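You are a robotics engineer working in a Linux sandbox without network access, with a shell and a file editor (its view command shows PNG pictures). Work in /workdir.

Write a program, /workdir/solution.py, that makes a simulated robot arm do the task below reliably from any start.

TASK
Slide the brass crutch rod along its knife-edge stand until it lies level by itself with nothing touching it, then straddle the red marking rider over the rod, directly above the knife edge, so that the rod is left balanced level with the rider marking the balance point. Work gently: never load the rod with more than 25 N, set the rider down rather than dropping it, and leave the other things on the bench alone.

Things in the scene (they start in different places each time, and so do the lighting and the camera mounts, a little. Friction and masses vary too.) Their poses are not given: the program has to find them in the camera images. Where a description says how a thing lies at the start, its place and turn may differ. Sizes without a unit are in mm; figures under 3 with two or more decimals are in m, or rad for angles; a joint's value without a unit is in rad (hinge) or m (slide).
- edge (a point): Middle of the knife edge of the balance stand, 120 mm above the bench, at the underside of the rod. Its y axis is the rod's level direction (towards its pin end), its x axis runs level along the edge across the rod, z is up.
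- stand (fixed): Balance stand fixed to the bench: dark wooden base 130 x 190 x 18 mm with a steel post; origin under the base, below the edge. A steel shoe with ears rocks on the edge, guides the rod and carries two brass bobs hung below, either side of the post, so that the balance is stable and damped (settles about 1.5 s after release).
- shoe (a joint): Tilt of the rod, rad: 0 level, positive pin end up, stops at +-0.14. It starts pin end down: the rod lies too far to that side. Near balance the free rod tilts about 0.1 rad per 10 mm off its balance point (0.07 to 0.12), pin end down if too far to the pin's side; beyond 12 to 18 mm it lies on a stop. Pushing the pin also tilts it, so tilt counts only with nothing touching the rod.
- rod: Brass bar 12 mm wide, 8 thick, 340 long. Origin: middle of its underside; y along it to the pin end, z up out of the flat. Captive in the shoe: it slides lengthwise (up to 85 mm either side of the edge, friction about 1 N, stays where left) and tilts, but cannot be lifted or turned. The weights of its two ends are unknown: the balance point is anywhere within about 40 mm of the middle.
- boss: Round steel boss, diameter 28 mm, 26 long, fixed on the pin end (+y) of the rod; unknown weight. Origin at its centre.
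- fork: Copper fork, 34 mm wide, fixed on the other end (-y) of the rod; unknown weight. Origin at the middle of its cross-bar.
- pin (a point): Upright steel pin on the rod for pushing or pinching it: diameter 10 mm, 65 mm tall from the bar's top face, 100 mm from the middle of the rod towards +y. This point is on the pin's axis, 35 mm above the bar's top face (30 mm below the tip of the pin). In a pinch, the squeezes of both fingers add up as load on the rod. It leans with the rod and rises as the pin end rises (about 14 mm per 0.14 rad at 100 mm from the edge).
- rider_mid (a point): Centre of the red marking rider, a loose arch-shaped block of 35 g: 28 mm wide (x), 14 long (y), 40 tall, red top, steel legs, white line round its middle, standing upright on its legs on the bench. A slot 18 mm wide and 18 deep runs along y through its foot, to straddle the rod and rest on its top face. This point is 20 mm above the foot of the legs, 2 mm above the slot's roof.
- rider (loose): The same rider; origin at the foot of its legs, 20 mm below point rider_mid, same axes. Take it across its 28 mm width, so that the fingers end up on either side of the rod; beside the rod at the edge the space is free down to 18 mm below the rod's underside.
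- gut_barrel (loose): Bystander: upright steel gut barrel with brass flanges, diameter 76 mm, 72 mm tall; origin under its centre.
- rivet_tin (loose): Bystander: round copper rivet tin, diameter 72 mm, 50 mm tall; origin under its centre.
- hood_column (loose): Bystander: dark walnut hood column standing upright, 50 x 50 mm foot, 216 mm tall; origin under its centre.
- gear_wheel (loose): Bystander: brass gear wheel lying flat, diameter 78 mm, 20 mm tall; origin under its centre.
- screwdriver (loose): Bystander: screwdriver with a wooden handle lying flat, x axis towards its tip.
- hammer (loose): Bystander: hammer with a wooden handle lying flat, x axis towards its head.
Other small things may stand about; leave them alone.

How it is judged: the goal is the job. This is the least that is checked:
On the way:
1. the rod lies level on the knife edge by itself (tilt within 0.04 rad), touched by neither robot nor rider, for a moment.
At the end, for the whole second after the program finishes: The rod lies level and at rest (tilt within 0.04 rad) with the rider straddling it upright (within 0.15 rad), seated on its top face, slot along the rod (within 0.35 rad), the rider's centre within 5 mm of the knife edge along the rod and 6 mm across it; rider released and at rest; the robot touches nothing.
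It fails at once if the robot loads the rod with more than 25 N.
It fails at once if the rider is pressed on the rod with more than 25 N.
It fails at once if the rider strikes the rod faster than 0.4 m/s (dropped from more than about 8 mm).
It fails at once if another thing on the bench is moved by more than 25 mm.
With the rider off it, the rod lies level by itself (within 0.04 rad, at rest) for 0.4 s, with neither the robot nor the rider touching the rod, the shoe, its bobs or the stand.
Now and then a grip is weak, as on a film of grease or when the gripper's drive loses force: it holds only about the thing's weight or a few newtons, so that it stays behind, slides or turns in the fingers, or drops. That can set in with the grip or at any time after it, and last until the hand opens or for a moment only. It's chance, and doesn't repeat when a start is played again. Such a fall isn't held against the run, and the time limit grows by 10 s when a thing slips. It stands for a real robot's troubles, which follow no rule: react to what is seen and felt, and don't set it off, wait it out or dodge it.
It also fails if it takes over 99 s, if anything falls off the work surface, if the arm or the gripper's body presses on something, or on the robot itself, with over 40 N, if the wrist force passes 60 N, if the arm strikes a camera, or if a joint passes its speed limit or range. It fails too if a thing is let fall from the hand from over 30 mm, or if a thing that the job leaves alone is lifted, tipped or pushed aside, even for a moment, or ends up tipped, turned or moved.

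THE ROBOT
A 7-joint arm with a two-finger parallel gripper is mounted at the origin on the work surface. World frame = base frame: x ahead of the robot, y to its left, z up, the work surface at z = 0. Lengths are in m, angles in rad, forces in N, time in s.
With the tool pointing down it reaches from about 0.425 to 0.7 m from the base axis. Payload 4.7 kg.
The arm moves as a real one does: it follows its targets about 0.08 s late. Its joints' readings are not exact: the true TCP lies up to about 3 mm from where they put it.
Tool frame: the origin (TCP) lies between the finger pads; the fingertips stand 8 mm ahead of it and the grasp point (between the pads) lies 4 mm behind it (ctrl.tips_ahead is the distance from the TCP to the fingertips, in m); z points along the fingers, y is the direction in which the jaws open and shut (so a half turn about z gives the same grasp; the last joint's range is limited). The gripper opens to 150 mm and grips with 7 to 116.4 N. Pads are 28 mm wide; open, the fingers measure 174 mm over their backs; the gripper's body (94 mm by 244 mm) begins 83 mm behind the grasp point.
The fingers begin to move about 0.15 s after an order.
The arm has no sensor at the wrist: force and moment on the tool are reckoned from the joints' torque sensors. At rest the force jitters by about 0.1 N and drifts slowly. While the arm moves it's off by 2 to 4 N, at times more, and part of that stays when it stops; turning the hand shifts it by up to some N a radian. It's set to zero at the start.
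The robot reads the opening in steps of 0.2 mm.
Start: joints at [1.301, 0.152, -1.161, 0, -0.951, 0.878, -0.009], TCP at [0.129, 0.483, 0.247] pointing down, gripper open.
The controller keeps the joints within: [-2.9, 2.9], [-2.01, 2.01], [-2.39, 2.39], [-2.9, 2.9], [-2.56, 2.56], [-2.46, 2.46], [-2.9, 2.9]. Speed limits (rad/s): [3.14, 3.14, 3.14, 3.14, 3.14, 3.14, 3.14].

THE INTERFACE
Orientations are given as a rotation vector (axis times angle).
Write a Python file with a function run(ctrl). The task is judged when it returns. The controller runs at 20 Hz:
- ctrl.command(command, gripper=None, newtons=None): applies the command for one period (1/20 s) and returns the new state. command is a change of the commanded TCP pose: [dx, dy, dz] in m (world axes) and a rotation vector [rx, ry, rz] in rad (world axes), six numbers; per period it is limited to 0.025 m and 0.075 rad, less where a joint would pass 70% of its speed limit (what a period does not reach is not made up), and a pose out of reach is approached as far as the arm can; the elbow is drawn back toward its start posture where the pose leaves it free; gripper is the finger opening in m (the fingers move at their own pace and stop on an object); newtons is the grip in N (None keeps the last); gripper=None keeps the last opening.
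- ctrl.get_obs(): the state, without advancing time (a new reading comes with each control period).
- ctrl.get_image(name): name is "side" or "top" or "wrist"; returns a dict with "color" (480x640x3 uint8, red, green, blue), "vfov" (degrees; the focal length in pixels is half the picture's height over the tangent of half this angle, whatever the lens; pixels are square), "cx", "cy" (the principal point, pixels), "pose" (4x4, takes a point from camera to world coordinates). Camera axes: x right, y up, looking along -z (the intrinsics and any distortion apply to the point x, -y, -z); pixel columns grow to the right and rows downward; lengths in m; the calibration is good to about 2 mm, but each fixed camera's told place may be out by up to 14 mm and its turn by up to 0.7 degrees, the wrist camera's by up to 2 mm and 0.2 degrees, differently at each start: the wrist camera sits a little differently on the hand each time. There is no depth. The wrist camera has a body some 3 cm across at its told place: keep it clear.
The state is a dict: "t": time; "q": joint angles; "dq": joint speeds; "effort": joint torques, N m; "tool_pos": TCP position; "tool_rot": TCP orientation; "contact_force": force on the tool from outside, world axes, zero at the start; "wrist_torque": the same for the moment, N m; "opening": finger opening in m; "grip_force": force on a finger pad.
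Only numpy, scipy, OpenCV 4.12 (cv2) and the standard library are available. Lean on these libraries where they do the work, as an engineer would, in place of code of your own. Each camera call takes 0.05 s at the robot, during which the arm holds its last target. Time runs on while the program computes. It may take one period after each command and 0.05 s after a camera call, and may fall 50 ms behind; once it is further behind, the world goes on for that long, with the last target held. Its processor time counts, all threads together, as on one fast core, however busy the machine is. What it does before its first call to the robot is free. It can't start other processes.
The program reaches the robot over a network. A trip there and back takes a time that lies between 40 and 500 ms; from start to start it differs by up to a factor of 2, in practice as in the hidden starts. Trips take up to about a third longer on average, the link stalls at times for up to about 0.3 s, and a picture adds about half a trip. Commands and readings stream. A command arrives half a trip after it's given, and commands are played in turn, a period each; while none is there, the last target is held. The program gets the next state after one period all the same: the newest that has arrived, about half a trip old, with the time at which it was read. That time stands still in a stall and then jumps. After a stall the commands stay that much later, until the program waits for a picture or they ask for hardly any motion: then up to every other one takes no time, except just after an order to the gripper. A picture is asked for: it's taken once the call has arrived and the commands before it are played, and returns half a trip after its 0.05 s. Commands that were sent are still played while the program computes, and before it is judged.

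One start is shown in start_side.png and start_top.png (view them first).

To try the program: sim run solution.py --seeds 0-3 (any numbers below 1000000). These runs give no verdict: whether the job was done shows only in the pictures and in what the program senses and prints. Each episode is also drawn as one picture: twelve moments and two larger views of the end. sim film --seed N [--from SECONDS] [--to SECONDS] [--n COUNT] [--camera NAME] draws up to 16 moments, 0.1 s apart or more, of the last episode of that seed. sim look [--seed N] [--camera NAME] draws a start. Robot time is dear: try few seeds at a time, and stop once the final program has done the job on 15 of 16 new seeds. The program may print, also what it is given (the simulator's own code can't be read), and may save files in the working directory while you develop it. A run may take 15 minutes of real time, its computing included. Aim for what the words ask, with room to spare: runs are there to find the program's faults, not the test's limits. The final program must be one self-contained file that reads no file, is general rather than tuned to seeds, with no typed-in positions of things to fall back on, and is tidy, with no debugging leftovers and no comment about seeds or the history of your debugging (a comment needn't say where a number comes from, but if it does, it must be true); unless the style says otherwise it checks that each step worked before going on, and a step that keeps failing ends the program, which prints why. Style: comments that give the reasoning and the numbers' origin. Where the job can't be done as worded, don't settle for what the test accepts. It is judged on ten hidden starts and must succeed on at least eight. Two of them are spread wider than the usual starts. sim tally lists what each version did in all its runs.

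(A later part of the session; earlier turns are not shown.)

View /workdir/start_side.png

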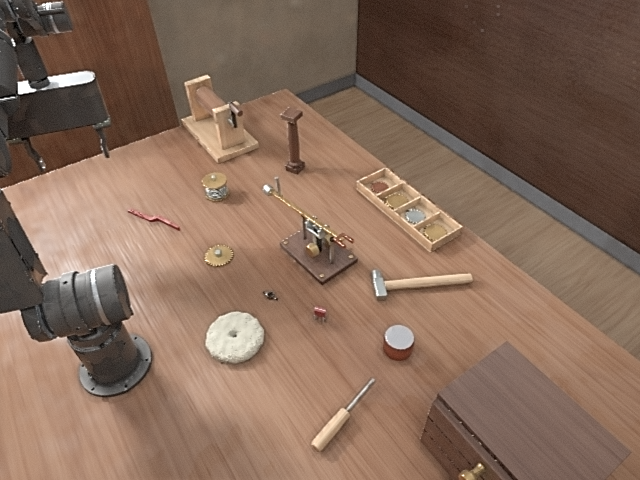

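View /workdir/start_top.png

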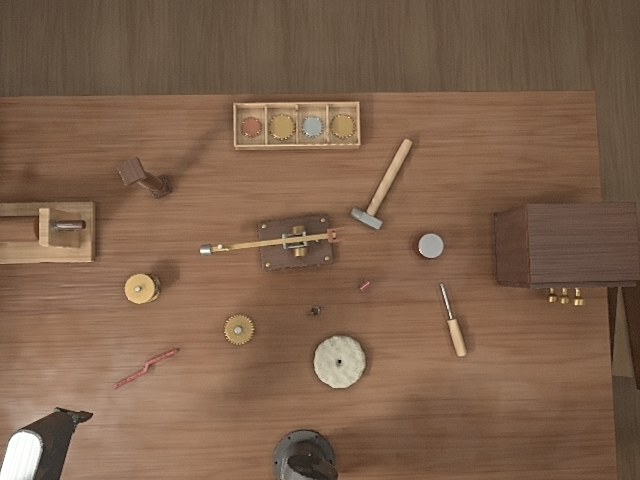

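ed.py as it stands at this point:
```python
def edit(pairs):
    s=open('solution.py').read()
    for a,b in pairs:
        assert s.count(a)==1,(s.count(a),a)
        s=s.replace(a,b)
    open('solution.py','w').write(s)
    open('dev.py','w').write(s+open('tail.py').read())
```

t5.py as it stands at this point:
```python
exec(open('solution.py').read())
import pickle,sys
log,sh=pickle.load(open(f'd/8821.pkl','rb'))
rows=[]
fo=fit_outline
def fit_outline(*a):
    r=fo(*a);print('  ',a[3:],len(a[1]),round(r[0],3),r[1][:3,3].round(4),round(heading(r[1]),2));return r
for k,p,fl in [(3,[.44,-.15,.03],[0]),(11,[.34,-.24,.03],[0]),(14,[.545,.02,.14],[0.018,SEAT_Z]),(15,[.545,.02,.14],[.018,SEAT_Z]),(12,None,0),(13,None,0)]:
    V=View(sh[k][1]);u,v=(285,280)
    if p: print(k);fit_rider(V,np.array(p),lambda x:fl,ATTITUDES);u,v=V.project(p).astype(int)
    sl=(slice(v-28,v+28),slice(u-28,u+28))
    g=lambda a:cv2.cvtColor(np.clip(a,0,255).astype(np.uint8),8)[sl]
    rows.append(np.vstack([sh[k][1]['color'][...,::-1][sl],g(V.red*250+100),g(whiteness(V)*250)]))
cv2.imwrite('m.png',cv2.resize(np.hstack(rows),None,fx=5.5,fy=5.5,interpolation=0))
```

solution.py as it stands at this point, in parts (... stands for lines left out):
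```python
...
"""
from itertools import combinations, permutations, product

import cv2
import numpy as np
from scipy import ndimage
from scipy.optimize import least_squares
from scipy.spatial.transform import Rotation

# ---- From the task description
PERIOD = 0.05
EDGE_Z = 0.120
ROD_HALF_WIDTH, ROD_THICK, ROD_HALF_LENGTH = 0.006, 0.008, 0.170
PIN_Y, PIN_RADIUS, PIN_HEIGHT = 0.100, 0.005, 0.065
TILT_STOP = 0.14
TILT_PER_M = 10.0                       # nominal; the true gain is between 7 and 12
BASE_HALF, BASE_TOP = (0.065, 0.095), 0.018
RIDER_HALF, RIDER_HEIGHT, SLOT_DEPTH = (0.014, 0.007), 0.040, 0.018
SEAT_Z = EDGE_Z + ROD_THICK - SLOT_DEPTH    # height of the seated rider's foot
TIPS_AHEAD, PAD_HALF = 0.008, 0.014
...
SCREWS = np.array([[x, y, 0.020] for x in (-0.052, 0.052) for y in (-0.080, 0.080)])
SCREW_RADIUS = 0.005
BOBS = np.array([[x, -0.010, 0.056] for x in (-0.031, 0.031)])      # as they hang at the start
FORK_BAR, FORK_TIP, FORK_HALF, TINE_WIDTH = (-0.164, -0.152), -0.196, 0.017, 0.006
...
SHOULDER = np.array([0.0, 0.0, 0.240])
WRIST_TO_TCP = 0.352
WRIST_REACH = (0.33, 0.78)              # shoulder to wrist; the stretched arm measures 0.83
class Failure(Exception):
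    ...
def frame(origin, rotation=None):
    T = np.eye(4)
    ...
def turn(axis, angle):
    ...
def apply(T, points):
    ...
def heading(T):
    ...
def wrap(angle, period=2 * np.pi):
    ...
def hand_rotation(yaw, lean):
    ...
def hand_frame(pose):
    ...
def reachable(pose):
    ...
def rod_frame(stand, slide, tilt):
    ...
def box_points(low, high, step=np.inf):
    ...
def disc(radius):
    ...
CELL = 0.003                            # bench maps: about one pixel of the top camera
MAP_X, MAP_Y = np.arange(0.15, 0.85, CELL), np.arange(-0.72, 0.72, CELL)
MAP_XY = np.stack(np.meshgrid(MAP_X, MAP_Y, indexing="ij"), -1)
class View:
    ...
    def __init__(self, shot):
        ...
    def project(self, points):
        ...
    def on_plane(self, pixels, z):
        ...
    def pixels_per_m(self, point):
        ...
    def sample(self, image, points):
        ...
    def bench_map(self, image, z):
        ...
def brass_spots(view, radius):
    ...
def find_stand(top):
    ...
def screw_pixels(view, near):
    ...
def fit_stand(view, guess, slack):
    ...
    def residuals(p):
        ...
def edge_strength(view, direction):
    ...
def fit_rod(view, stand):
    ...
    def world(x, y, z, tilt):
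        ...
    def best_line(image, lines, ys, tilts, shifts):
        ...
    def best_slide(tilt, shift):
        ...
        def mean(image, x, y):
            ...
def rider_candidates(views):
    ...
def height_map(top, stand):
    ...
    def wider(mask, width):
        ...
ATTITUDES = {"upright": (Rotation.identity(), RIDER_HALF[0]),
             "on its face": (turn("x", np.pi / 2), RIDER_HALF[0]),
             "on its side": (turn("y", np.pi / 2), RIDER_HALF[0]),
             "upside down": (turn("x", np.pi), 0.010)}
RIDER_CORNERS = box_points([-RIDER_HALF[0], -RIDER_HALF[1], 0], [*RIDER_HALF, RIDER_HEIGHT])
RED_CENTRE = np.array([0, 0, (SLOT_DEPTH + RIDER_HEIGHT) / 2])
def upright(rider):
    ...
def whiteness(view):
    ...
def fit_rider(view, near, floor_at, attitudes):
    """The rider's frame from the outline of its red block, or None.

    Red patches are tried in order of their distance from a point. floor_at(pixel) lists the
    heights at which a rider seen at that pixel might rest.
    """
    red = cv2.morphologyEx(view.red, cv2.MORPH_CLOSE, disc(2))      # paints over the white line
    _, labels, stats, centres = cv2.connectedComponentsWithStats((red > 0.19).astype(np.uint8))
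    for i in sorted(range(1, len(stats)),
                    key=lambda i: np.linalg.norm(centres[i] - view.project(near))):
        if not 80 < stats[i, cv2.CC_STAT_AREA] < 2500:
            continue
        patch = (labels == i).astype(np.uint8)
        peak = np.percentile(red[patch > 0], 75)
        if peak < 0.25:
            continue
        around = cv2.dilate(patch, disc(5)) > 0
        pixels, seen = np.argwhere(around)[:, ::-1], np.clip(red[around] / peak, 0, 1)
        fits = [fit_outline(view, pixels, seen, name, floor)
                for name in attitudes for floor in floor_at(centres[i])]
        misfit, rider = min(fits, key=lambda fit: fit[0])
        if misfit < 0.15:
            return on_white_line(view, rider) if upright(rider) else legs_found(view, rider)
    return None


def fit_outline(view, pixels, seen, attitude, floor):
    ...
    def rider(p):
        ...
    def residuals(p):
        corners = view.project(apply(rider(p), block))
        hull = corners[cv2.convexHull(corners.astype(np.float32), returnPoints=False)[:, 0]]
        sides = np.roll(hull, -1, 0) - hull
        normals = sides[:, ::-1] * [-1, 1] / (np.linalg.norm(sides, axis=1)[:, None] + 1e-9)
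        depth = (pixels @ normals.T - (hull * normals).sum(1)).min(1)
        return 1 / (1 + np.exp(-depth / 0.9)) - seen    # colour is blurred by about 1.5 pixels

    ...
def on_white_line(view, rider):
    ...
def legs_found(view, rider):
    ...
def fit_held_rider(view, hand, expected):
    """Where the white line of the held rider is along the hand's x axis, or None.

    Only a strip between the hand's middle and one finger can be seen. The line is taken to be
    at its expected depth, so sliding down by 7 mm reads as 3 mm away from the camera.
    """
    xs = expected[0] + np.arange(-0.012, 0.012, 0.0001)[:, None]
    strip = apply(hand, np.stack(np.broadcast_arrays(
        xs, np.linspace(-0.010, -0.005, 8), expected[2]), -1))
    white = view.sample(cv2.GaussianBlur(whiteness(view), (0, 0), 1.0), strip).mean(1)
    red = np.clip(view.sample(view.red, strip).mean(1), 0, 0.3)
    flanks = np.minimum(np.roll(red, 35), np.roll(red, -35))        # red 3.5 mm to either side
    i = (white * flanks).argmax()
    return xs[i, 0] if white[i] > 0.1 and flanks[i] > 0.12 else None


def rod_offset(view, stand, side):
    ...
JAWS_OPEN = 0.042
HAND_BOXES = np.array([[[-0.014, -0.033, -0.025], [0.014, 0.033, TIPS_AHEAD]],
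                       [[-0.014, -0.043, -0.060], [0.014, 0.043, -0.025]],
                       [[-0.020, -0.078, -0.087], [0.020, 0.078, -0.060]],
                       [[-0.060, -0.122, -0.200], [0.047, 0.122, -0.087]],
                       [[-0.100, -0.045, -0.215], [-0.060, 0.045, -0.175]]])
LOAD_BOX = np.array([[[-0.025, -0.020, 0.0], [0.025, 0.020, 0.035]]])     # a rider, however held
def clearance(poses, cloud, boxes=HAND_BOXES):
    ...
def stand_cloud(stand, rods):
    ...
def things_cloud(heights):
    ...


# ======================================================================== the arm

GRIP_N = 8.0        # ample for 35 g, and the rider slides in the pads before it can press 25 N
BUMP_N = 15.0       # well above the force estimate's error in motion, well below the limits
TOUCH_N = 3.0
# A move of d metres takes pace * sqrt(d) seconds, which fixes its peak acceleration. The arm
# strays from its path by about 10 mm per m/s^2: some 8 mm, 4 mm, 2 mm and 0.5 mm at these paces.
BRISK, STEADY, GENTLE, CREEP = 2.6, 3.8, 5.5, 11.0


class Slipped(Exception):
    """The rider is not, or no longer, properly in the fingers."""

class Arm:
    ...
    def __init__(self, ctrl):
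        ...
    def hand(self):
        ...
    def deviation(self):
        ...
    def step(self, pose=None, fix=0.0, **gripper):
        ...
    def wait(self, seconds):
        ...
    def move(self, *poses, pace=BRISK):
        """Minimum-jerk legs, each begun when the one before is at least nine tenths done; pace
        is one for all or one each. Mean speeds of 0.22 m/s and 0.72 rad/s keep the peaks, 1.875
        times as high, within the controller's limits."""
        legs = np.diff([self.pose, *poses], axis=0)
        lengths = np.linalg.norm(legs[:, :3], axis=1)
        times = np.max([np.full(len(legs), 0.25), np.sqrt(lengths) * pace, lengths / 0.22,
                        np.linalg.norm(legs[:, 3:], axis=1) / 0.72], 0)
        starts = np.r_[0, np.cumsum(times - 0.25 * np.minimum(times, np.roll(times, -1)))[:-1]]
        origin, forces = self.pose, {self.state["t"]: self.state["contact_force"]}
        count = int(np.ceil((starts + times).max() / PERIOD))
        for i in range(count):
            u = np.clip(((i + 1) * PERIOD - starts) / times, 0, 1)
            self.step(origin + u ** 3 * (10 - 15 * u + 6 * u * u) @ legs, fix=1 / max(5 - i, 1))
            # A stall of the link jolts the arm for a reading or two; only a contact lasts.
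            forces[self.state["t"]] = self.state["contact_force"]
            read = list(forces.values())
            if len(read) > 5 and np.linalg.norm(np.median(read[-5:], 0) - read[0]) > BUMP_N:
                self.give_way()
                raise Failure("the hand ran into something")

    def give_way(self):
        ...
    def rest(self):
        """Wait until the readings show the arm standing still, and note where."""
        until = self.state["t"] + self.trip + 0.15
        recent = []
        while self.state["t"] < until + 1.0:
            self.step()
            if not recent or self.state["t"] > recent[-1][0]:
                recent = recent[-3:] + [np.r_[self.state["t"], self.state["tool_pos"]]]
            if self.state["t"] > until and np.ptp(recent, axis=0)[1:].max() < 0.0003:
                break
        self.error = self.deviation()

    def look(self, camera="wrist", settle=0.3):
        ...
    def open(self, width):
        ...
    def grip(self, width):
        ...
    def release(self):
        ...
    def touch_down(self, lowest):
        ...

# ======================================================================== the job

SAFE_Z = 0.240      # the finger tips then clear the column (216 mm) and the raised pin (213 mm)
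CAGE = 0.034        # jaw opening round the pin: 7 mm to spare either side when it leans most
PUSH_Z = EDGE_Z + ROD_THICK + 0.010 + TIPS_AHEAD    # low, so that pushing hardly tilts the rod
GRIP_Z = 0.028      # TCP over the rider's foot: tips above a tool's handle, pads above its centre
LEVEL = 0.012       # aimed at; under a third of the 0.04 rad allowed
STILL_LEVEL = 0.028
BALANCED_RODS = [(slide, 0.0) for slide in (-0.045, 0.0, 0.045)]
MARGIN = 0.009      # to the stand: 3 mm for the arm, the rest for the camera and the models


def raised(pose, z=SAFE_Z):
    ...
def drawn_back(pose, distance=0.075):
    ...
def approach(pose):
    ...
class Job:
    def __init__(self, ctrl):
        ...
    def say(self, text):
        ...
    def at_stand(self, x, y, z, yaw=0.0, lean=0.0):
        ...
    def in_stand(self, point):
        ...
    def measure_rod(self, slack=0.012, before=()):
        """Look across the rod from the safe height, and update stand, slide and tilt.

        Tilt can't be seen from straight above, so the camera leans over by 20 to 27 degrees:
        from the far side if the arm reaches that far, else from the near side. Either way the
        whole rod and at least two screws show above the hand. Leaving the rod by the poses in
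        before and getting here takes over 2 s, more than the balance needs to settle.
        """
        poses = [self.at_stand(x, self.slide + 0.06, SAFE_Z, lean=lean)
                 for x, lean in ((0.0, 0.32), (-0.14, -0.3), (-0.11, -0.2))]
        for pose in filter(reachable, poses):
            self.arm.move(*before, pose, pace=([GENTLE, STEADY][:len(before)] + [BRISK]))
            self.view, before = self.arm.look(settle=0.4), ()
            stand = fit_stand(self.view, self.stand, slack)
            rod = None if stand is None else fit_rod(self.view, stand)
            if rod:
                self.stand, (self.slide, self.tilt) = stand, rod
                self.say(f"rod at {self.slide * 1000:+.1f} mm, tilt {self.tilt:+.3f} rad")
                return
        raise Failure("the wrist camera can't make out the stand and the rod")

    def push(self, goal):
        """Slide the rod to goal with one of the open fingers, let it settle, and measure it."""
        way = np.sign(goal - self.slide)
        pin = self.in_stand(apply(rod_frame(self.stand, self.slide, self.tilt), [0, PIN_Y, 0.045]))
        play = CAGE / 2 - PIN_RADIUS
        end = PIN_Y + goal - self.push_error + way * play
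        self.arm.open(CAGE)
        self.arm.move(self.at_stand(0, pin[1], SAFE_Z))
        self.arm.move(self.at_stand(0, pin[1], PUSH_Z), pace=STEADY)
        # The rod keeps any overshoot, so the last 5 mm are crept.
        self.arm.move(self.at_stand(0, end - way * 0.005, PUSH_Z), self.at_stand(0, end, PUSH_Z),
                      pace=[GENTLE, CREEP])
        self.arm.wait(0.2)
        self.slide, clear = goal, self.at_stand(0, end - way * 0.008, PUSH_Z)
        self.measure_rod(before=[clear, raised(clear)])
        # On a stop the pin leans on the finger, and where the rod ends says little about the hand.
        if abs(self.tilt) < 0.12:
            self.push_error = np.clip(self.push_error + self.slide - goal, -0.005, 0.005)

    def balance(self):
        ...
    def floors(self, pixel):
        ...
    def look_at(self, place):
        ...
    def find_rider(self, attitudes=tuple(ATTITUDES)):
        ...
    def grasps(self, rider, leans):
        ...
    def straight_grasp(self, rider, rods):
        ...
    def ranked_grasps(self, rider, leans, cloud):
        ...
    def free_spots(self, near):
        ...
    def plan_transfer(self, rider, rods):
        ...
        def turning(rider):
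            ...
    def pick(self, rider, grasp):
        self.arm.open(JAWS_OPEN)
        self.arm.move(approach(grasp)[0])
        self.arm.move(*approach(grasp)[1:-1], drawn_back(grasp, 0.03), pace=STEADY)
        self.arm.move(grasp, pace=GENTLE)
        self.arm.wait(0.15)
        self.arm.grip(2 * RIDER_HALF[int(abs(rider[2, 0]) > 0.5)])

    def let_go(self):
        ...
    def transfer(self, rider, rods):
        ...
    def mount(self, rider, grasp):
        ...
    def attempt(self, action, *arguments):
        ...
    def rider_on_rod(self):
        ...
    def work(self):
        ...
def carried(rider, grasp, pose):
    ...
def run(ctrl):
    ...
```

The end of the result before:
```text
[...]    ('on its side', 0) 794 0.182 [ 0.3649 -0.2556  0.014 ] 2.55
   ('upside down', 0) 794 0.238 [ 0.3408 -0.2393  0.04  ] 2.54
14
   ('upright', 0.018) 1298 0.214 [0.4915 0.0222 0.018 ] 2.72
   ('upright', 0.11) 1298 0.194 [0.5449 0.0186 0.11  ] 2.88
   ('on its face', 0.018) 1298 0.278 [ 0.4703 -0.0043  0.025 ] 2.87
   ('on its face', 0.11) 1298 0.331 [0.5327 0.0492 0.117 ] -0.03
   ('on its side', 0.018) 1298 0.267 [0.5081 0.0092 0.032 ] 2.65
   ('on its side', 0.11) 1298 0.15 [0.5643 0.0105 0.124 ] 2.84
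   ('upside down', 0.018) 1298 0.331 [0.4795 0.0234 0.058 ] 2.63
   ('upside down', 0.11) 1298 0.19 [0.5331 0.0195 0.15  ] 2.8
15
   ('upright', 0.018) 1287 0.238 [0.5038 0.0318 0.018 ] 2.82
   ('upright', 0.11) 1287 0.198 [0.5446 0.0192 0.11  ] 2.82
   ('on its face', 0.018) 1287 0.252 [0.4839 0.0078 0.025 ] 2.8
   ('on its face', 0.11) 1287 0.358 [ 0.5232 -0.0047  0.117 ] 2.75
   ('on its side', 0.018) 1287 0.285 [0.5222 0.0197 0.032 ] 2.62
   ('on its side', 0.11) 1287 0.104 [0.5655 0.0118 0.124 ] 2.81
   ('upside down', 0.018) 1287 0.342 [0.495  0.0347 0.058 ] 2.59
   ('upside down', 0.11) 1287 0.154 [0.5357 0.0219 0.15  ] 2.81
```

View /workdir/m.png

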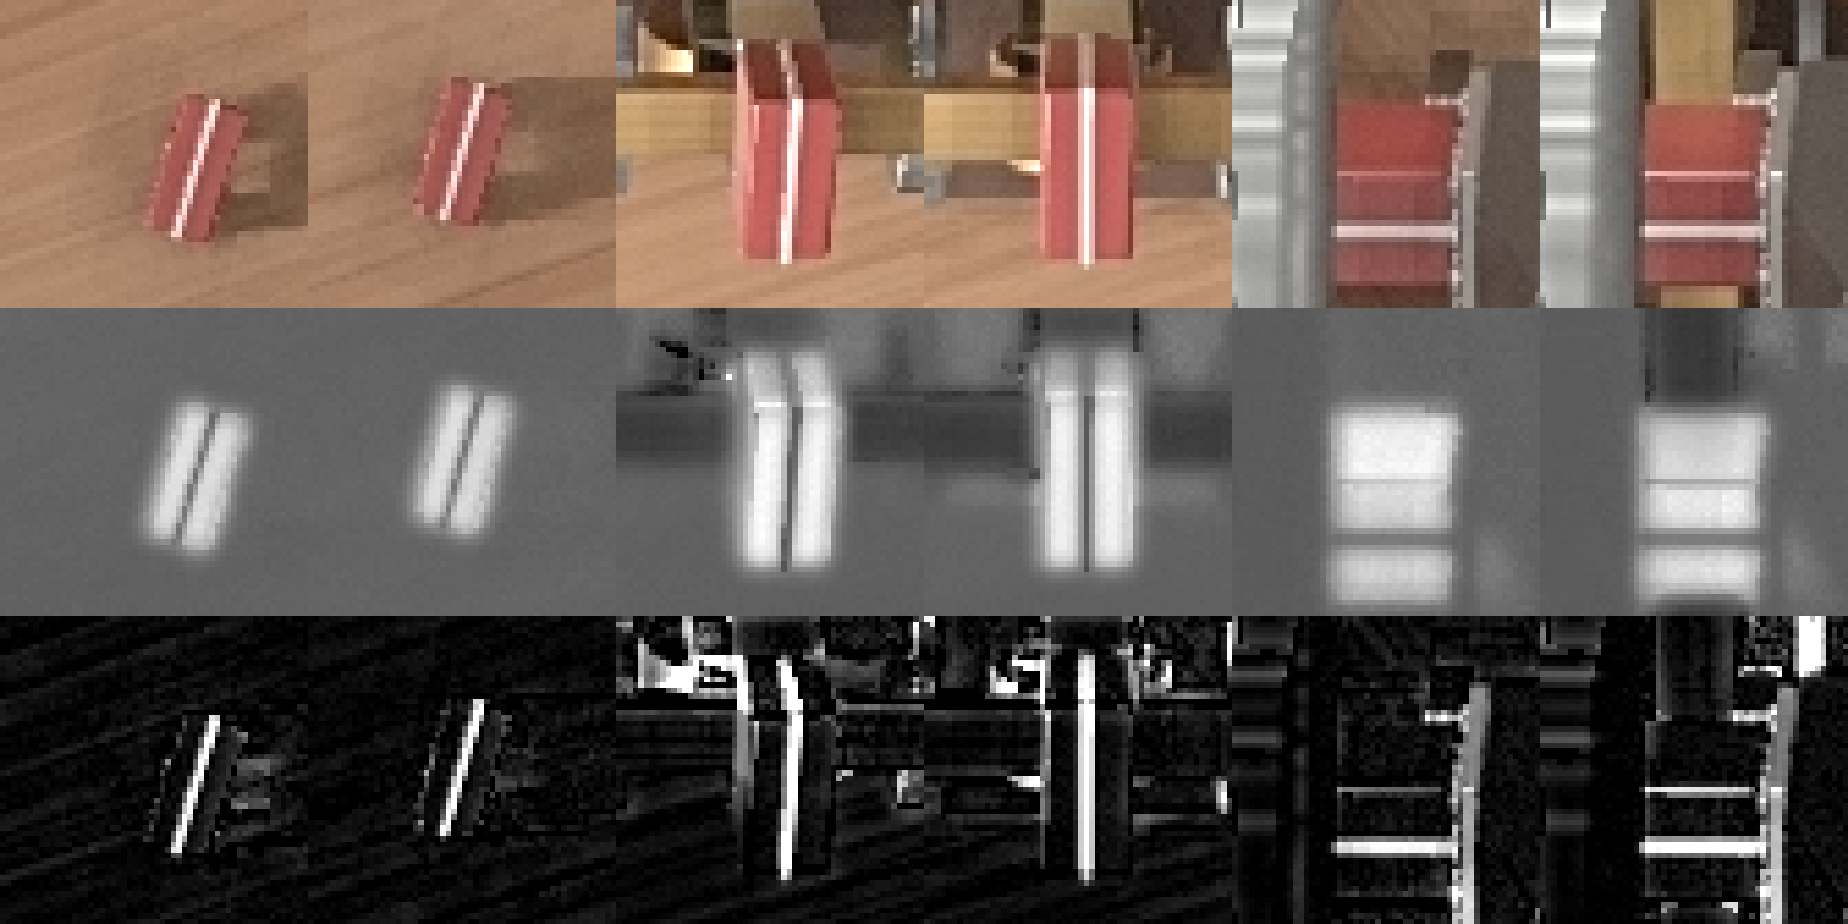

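```bash
cd /workdir; python3 - <<'E'
from ed import edit
edit([
('''        peak = np.percentile(red[patch > 0], 75)
        if peak < 0.25:
            continue
        around = cv2.dilate(patch, disc(5)) > 0
        pixels, seen = np.argwhere(around)[:, ::-1], np.clip(red[around] / peak, 0, 1)
''','''        if np.percentile(red[patch > 0], 75) < 0.25:
            continue
        # Faces differ in redness, so each pixel is measured against the reddest ones near it.
        around = cv2.dilate(patch, disc(5)) > 0
        full = np.maximum(cv2.dilate(cv2.blur(red, (3, 3)), disc(4)), 0.3)
        pixels, seen = np.argwhere(around)[:, ::-1], np.clip(red[around] / full[around], 0, 1)
'''),
('''    i = (white * flanks).argmax()
''','''    beyond = np.roll(red, -95)          # still red 9.5 mm on: a glint on the top's near edge
    i = (white * flanks * (0.4 - beyond)).argmax()
'''),
("xs = expected[0] + np.arange(-0.012, 0.012, 0.0001)","xs = expected[0] + np.arange(-0.018, 0.020, 0.0001)"),
("poses = [self.at_stand(x, self.slide + 0.06, SAFE_Z, lean=lean)","# Turned by 0.12 rad, the rod's edges cross many pixel rows and can't lock on to one.\n        poses = [self.at_stand(x, self.slide + 0.06, SAFE_Z, 0.12, lean)"),
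])
E
python3 t5.py | head -28; cat solution.py > exp.py; cat >> exp.py <<'E'
def run(ctrl):
    np.set_printoptions(precision=2,suppress=True,linewidth=150)
    a=Arm(ctrl);a.open(.034)
    P=lambda x,y,z=.26,yaw=0,lean=0:np.array([x,y,z,yaw,lean])
    a.move(P(.58,.1,.3));a.look(settle=.8);a.rest()
    ys=[];st=a.step
    def step(*x,**k):st(*x,**k);ys.append(a.state['tool_pos'][1])
    a.step=step
    for pace in (5.5,8,11):
        e=[]
        for d in (.015,-.015,.018,-.02,.04,-.07):
            y=a.pose[1];a.move(P(.58,y,.26),pace=3.8);ys.clear();a.move(P(.58,y+d,.26),pace=pace);a.wait(.2);a.move(P(.58,y+d-np.sign(d)*.008,.26),P(.58,.1,.3),pace=[5.5,3.8])
            e.append((np.sign(d)*(np.array(ys[4:22+int(pace*abs(d)**.5*20)-8])-y-d)).max()*1e3)
        print(pace,np.array(e))
    for p in [P(.45,-.2,.26,-.4,.785),P(.45,-.2,.26,1.1,.785),P(.45,-.2,.26,1.1,-.785),P(.45,-.2,.26,-2,-.785),P(.45,-.2,.26,-2,.785)]:
        a.move(p);a.wait(.5);print(reachable(p),a.deviation()*1e3,a.state['q'],a.state['contact_force'])
E
sim run exp.py --seeds 3
```

```text
3
   ('upright', 0) 800 0.063 [ 0.4357 -0.1562  0.    ] 2.53
   ('on its face', 0) 800 0.266 [ 0.4204 -0.1806  0.007 ] 2.57
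   ('on its side', 0) 800 0.178 [ 0.4597 -0.1728  0.014 ] 2.53
   ('upside down', 0) 800 0.232 [ 0.4361 -0.1563  0.04  ] 2.54
11
   ('upright', 0) 794 0.068 [ 0.3409 -0.2394  0.    ] 2.55
   ('on its face', 0) 794 0.257 [ 0.3226 -0.2619  0.007 ] 2.46
   ('on its side', 0) 794 0.183 [ 0.3649 -0.2557  0.014 ] 2.54
   ('upside down', 0) 794 0.237 [ 0.3408 -0.2393  0.04  ] 2.54
14
   ('upright', 0.018) 1298 0.248 [0.492 0.022 0.018] 2.74
   ('upright', 0.11) 1298 0.189 [0.5453 0.0186 0.11  ] 2.88
   ('on its face', 0.018) 1298 0.309 [ 0.4714 -0.0047  0.025 ] 2.89
   ('on its face', 0.11) 1298 0.346 [0.5331 0.0487 0.117 ] -0.0
   ('on its side', 0.018) 1298 0.293 [0.5087 0.0094 0.032 ] 2.66
   ('on its side', 0.11) 1298 0.17 [0.5652 0.0108 0.124 ] 2.85
   ('upside down', 0.018) 1298 0.347 [0.4796 0.0233 0.058 ] 2.64
   ('upside down', 0.11) 1298 0.234 [0.5338 0.0193 0.15  ] 2.81
15
   ('upright', 0.018) 1287 0.252 [0.5042 0.0319 0.018 ] 2.82
   ('upright', 0.11) 1287 0.182 [0.545 0.019 0.11 ] 2.82
   ('on its face', 0.018) 1287 0.276 [0.4839 0.0078 0.025 ] 2.8
   ('on its face', 0.11) 1287 0.367 [ 0.5239 -0.0048  0.117 ] 2.75
   ('on its side', 0.018) 1287 0.299 [0.5225 0.0202 0.032 ] 2.64
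   ('on its side', 0.11) 1287 0.127 [0.5661 0.0117 0.124 ] 2.82
   ('upside down', 0.018) 1287 0.35 [0.4947 0.0348 0.058 ] 2.61
   ('upside down', 0.11) 1287 0.187 [0.5359 0.0218 0.15  ] 2.81
seed 3: ran (84.76 s)
  peaks (forces smoothed over 0.04 s; joint_speed as a share of its limit): {'wrist_N': 5.38, 'joint_speed': 0.74}
  printed:
    5.5 [5.72 6.18 5.47 6.09 5.44 4.9 ]
    8 [0.3  1.75 2.57 2.6  0.59 0.23]
    11 [-0.1   0.03 -0.09  0.03 -0.15 -0.02]
    False [ 0.16 -0.99 -2.27  0.38  0.2  -1.77] [-0.42  0.98 -0.27 -0.02 -0.69  1.98 -0.03] [-0.19 -2.25 -1.71]
    True [-2.22  0.75 -0.76 -1.32  2.81  1.75] [ 0.13  0.32 -1.24 -0.7  -0.81  1.18 -1.13] [ 0.81 -1.48 -2.27]
    True [-1.94 -0.08 -0.66 -0.43  1.81  0.76] [-1.02  0.28 -1.26  0.71 -0.94  1.03 -1.96] [-1.98 -2.21 -0.04]
    True [ -8.16   2.58 -13.3   43.21  -9.3  401.56] [ 0.22  0.03 -1.55 -0.72 -0.98  0.75  1.76] [-1.72 -1.29 -1.52]
    True [  -7.47   -0.6   -13.45 -134.12 -384.86    4.06] [-1.18  0.11 -1.56  0.84 -1.01  0.8   0.7 ] [-1.57 -1.5  -2.84]
seed 3 drawn, picture: /workdir/pics/film_6_3.png
1 run
```

```bash
cd /workdir; cat > t6.py <<'E'
exec(open('solution.py').read())
import pickle,sys
log,sh=pickle.load(open(f'd/8821.pkl','rb'))
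rows=[]
fo=fit_outline
def fit_outline(view,pixels,seen,att,fl):
    r=fo(view,pixels,seen,att,fl);a=np.zeros((480,640,3),np.uint8);a[pixels[:,1],pixels[:,0]]=(30+seen*225)[:,None]
    u,v=pixels.mean(0).astype(int);k=10
    b=cv2.resize(a[v-30:v+30,u-30:u+30],None,fx=k,fy=k,interpolation=0)
    c=(view.project(apply(r[1],box_points([-.014,-.007,.018],[.014,.007,.04])))-[u-30,v-30]+.5)*k
    cv2.polylines(b,[cv2.convexHull(c.astype(np.int32))],True,(0,0,255));rows.append(b);print(r[0]);return r
for k,p,fl in [(11,[.34,-.24,.03],[0]),(14,[.545,.02,.14],[SEAT_Z]),(15,[.545,.02,.14],[SEAT_Z])]:
    fit_rider(View(sh[k][1]),np.array(p),lambda x:fl,['upright'])
cv2.imwrite('m.png',np.hstack(rows))
E
python3 t6.py
```

View /workdir/m.png

```text
0.06798623964728115
0.18863386013746758
0.1817433747458067
<string>:415: RuntimeWarning: overflow encountered in exp
Traceback (most recent call last):
  File "/workdir/t6.py", line 13, in <module>
    fit_rider(View(sh[k][1]),np.array(p),lambda x:fl,['upright'])
    ~~~~~~~~~^^^^^^^^^^^^^^^^^^^^^^^^^^^^^^^^^^^^^^^^^^^^^^^^^^^^
  File "<string>", line 391, in fit_rider
  File "/workdir/t6.py", line 9, in fit_outline
    b=cv2.resize(a[v-30:v+30,u-30:u+30],None,fx=k,fy=k,interpolation=0)
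cv2.error: OpenCV(4.12.0) /io/opencv/modules/imgproc/src/resize.cpp:4208: error: (-215:Assertion failed) !ssize.empty() in function 'resize'
```

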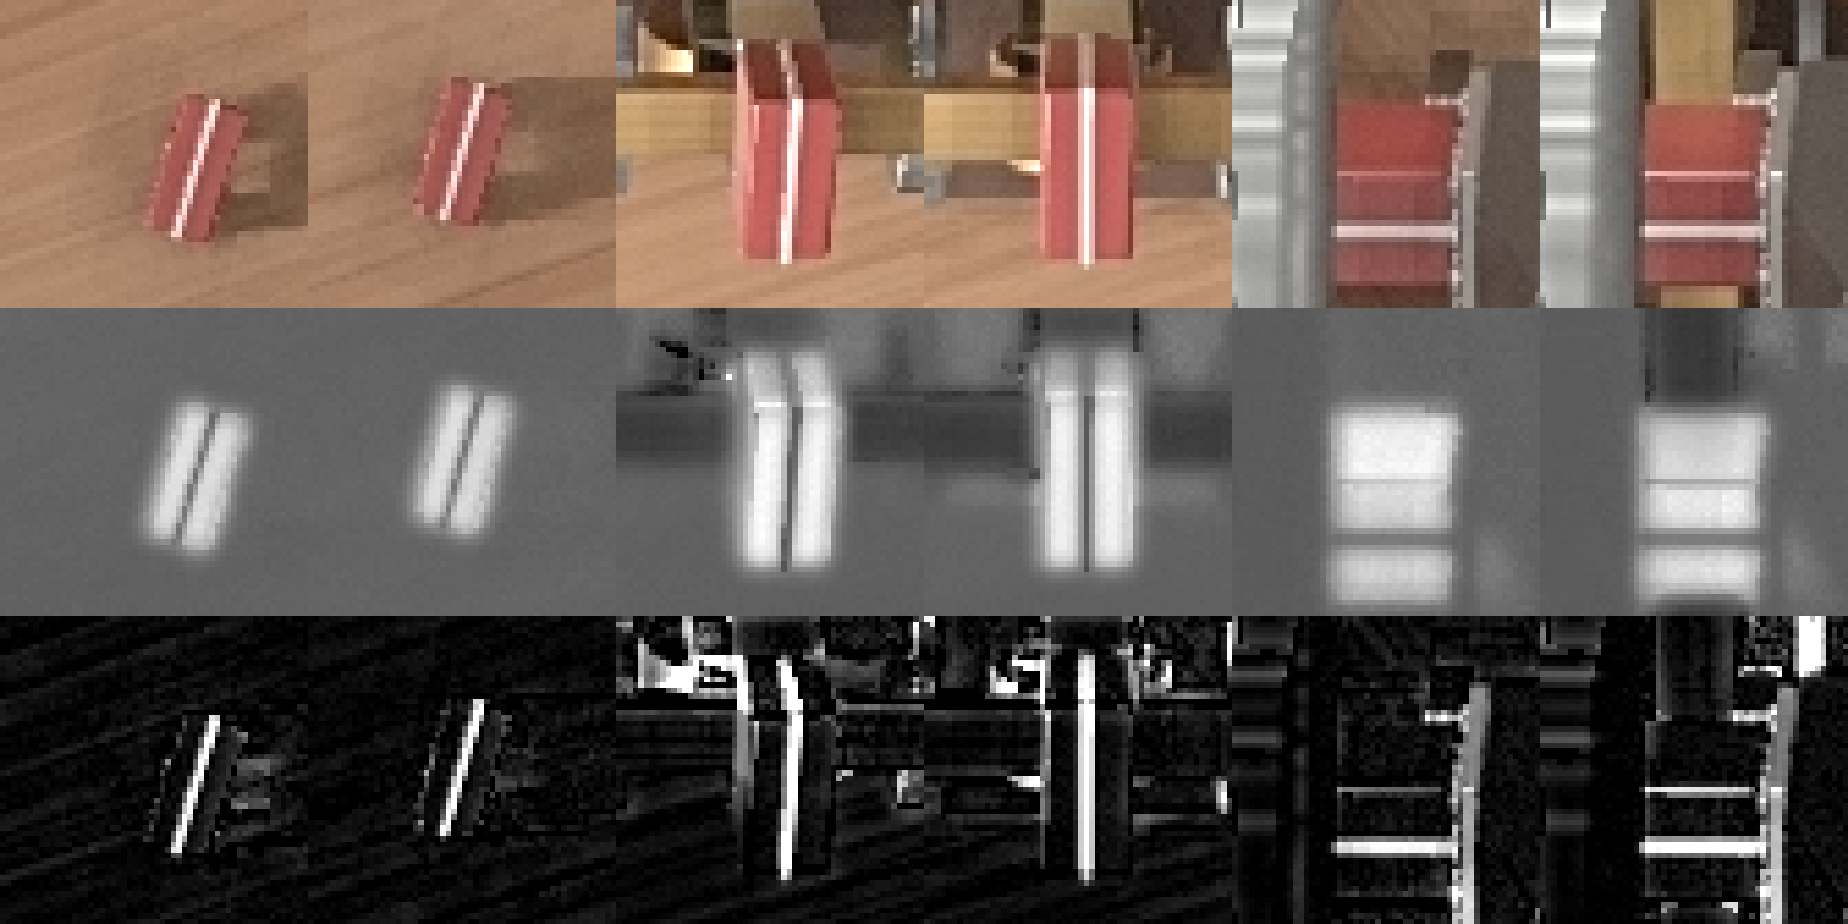

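```bash
cd /workdir; sed -i 's/u,v=pixels.mean(0).astype(int)/u,v=np.clip(pixels.mean(0).astype(int),30,[609,449])/; s/np.hstack(rows)/np.hstack(rows[:3])/' t6.py; python3 t6.py
```

View /workdir/m.png

```text
0.06798623964728115
0.18863386013746758
0.1817433747458067
0.20501214451193928
<string>:415: RuntimeWarning: overflow encountered in exp
```

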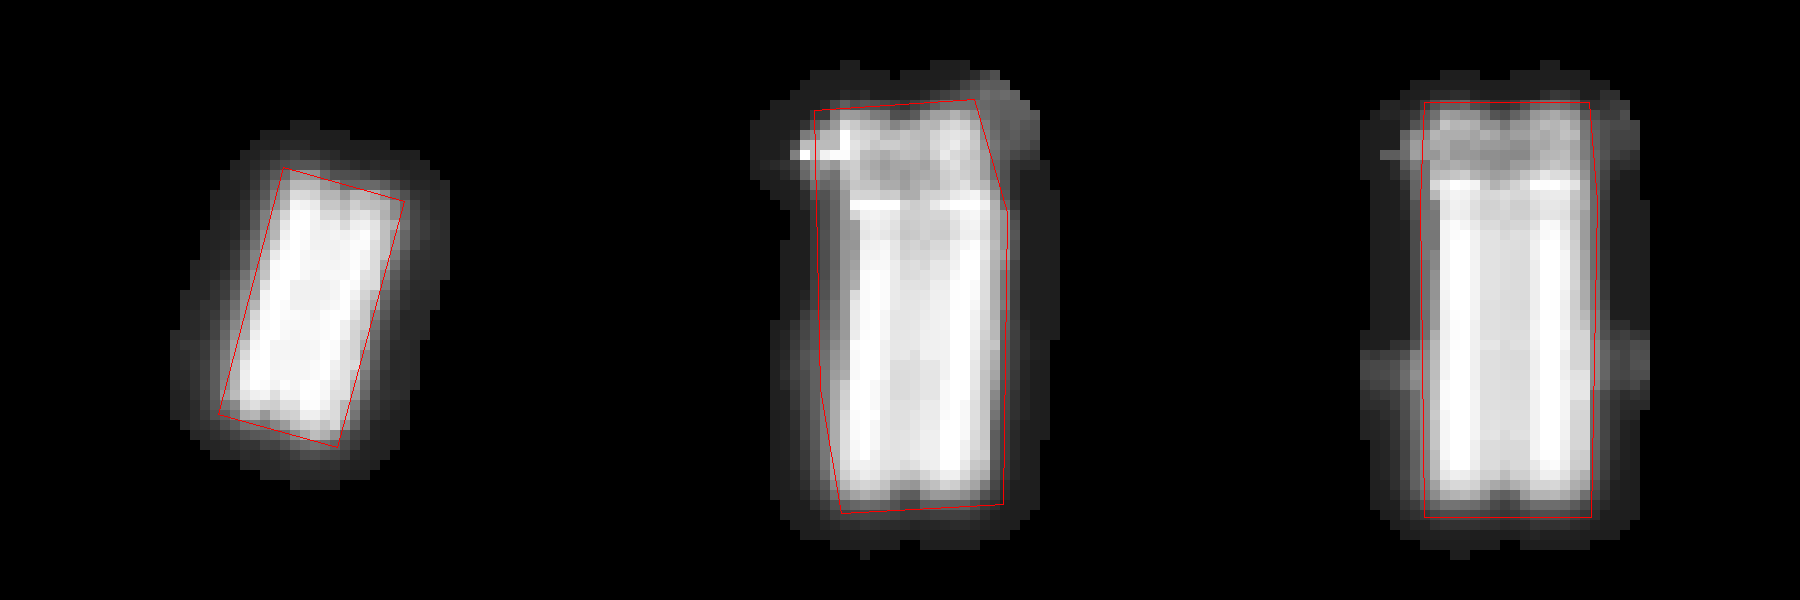

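```bash
cd /workdir; python3 - <<'E'
from ed import edit
edit([
("np.clip(red[around] / full[around], 0, 1)","np.clip(2 * red / full - 0.35, 0, 1)[around]"),
("return 1 / (1 + np.exp(-depth / 0.9)) - seen    # colour is blurred by about 1.5 pixels","return expit(depth / 0.55) - seen               # the outline is a pixel or two wide"),
("from scipy.spatial.transform import Rotation\n","from scipy.spatial.transform import Rotation\nfrom scipy.special import expit\n"),
("                for name in attitudes for floor in floor_at(centres[i])]","                for name in attitudes for floor in floor_at(centres[i])\n                if name == \"upright\" or floor != SEAT_Z]"),
("if misfit < 0.15:","if misfit < 0.22:"),
('''        is one for all or one each. Mean speeds of 0.22 m/s and 0.72 rad/s keep the peaks, 1.875
        times as high, within the controller's limits."""
        legs = np.diff([self.pose, *poses], axis=0)
        lengths = np.linalg.norm(legs[:, :3], axis=1)
        times = np.max([np.full(len(legs), 0.25), np.sqrt(lengths) * pace, lengths / 0.22,
                        np.linalg.norm(legs[:, 3:], axis=1) / 0.72], 0)
''','''        is one for all or one each. The peak speeds, 1.875 times the mean, are kept under those
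        at which the controller drops motion: 0.5 m/s, 1.5 rad/s, and 2.2 rad/s in a joint."""
        path = np.array([self.pose, *poses])
        legs = np.diff(path, axis=0)
        wrists = np.array([apply(hand_frame(pose), [0, 0, -WRIST_TO_TCP]) for pose in path])
        lengths = np.linalg.norm([legs[:, :3], np.diff(wrists, axis=0)], axis=2).max(0)
        last_joint = abs(legs[:, 3] - np.diff(np.arctan2(wrists[:, 1], wrists[:, 0])))
        leaning = 1 + np.maximum(abs(path[1:, 4]), abs(path[:-1, 4])) ** 2   # joints turn more then
        times = np.max([np.full(len(legs), 0.25), np.sqrt(lengths) * pace, lengths / 0.22,
                        np.maximum(np.linalg.norm(legs[:, 3:], axis=1) / 0.75, last_joint) * leaning], 0)
'''),
('''        """Wait until the readings show the arm standing still, and note where."""
        until = self.state["t"] + self.trip + 0.15
        recent = []
        while self.state["t"] < until + 1.0:
            self.step()
            if not recent or self.state["t"] > recent[-1][0]:
                recent = recent[-3:] + [np.r_[self.state["t"], self.state["tool_pos"]]]
            if self.state["t"] > until and np.ptp(recent, axis=0)[1:].max() < 0.0003:
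                break
        self.error = self.deviation()
''','''        """Wait until the readings show the arm standing still where it was sent."""
        for _ in range(3):
            until, recent = self.state["t"] + self.trip + 0.15, {}
            while self.state["t"] < until + 1.0:
                self.step()
                recent[self.state["t"]] = self.state["tool_pos"]
                if self.state["t"] > until and np.ptp(list(recent.values())[-4:], 0).max() < 0.0004:
                    break
            self.error = self.deviation()
            size = np.linalg.norm(self.error * [1, 1, 1, 0.15, 0.15, 0.15])
            if size < 0.004:
                return
            for left in range(5 + int(size / 0.002), 0, -1):
                self.step(fix=1 / left)
        raise Failure("the arm doesn't reach the pose it is sent to")
'''),
('''        # The rod keeps any overshoot, so the last 5 mm are crept.
        self.arm.move(self.at_stand(0, end - way * 0.005, PUSH_Z), self.at_stand(0, end, PUSH_Z),
                      pace=[GENTLE, CREEP])
''','''        self.arm.move(self.at_stand(0, end, PUSH_Z), pace=CREEP)    # the rod would keep an overshoot
'''),
('''        self.arm.move(*approach(grasp)[1:-1], drawn_back(grasp, 0.03), pace=STEADY)
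        self.arm.move(grasp, pace=GENTLE)
''','''        if grasp[4]:
            self.arm.rest()
        self.arm.move(*approach(grasp)[1:-1], drawn_back(grasp, 0.03), pace=STEADY)
        self.arm.rest()
        self.arm.move(grasp, pace=GENTLE)
'''),
("LEVEL = 0.012       # aimed at; under a third of the 0.04 rad allowed","LEVEL = 0.016       # aimed at: leaves over half of the 0.04 rad allowed for errors of measurement"),
("# A move of d metres takes pace * sqrt(d) seconds, which fixes its peak acceleration. The arm\n# strays from its path by about 10 mm per m/s^2: some 8 mm, 4 mm, 2 mm and 0.5 mm at these paces.",
 "# A move of d metres takes pace * sqrt(d) seconds, which fixes its peak acceleration. In logged\n# moves the arm strayed by up to 10 mm when BRISK; at a CREEP it ended within 0.2 mm."),
])
E
python3 t5.py | head -28; sim run dev.py --seeds 0,1,6
```

```text
3
   ('upright', 0) 800 0.094 [ 0.4358 -0.1562  0.    ] 2.53
   ('on its face', 0) 800 0.315 [ 0.4214 -0.1812  0.007 ] 2.61
   ('on its side', 0) 800 0.269 [ 0.4598 -0.1731  0.014 ] 2.53
   ('upside down', 0) 800 0.323 [ 0.4362 -0.1564  0.04  ] 2.54
11
   ('upright', 0) 794 0.101 [ 0.341  -0.2395  0.    ] 2.55
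   ('on its face', 0) 794 0.308 [ 0.3212 -0.2608  0.007 ] 2.4
   ('on its side', 0) 794 0.271 [ 0.3654 -0.2557  0.014 ] 2.56
   ('upside down', 0) 794 0.325 [ 0.341  -0.2395  0.04  ] 2.56
14
   ('upright', 0.018) 1298 0.338 [0.4921 0.0219 0.018 ] 2.7
   ('upright', 0.11) 1298 0.189 [0.5454 0.0186 0.11  ] 2.87
   ('on its face', 0.018) 1298 0.394 [ 0.4726 -0.0051  0.025 ] 2.86
   ('on its side', 0.018) 1298 0.391 [0.5088 0.008  0.032 ] 2.62
   ('upside down', 0.018) 1298 0.45 [0.4844 0.0216 0.058 ] 2.62
15
   ('upright', 0.018) 1287 0.34 [0.504 0.032 0.018] 2.67
   ('upright', 0.11) 1287 0.169 [0.5452 0.019  0.11  ] 2.82
   ('on its face', 0.018) 1287 0.359 [0.4851 0.0074 0.025 ] 2.79
   ('on its side', 0.018) 1287 0.393 [0.5212 0.0178 0.032 ] 2.55
   ('upside down', 0.018) 1287 0.447 [0.4967 0.0342 0.058 ] 2.52
seed 0: ran (7.22 s, 0.32 s of it while the program computed)
  peaks (forces smoothed over 0.04 s; joint_speed as a share of its limit): {'wrist_N': 3.86, 'joint_speed': 0.27}
  printed:
    [  3.4 s] rod at +74.7 mm, tilt -0.144 rad
    giving up: the hand can't get at the rider without hitting the stand
    tag 8821 maxF 13.0 trip 0.07
seed 1: ran (76.53 s, 1.02 s of it while the program computed)
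  peaks (forces smoothed over 0.04 s; joint_speed as a share of its limit): {'wrist_N': 3.5, 'joint_speed': 0.38}
  printed:
    [  3.3 s] rod at +61.8 mm, tilt -0.141 rad
    [ 12.4 s] rod at +1.2 mm, tilt +0.137 rad
    [ 20.7 s] rod at +33.3 mm, tilt -0.140 rad
    [ 28.7 s] rod at +12.0 mm, tilt +0.038 rad
    [ 36.4 s] rod at +25.2 mm, tilt -0.091 rad
    [ 44.3 s] rod at +9.6 mm, tilt +0.062 rad
    [ 51.9 s] rod at +23.4 mm, tilt -0.072 rad
    [ 59.8 s] rod at +10.5 mm, tilt +0.056 rad
    [ 67.3 s] rod at +21.9 mm, tilt -0.058 rad
    [ 75.1 s] rod at +11.4 mm, tilt +0.046 rad
    giving up: the rod doesn't come to lie level
    tag 8821 maxF 8.0 trip 0.08
seed 6: ran (105.58 s, 1.31 s of it while the program computed)
  peaks (forces smoothed over 0.04 s; joint_speed as a share of its limit): {'wrist_N': 9.69, 'joint_speed': 0.48}
  printed:
    [  4.1 s] rod at +79.5 mm, tilt -0.144 rad
    [  6.3 s] moving the rider to a free place
    [ 28.1 s] rod at -0.9 mm, tilt +0.131 rad
    [ 36.4 s] rod at +29.4 mm, tilt -0.148 rad
    [ 44.5 s] rod at +8.4 mm, tilt +0.046 rad
    [ 52.2 s] rod at +20.7 mm, tilt -0.075 rad
    [ 60.0 s] rod at +8.1 mm, tilt +0.045 rad
    [ 67.6 s] rod at +18.0 mm, tilt -0.049 rad
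    [ 75.3 s] rod at +9.6 mm, tilt +0.033 rad
    [ 82.7 s] rod at +15.9 mm, tilt -0.026 rad
    [ 83.6 s] rod at +15.6 mm, tilt -0.024 rad
    [ 94.2 s] rider -0.3 mm from the pads' middle, slid 2.4 mm
    [ 99.3 s] set down -4.0 mm from the expected height, without feeling the rod
    [104.0 s] rod at +15.6 mm, tilt -0.028 rad
    [104.0 s] rider +1.6 mm along and +2.2 mm across the rod, turned +0.00 rad
    [104.0 s] done: the rod lies level with the rider above the edge
    tag 8821 maxF 10.3 trip 0.11
seed 0 drawn, picture: /workdir/pics/film_9_0.png
seed 1 drawn, picture: /workdir/pics/film_9_1.png
seed 6 drawn, picture: /workdir/pics/film_9_6.png
3 run
```

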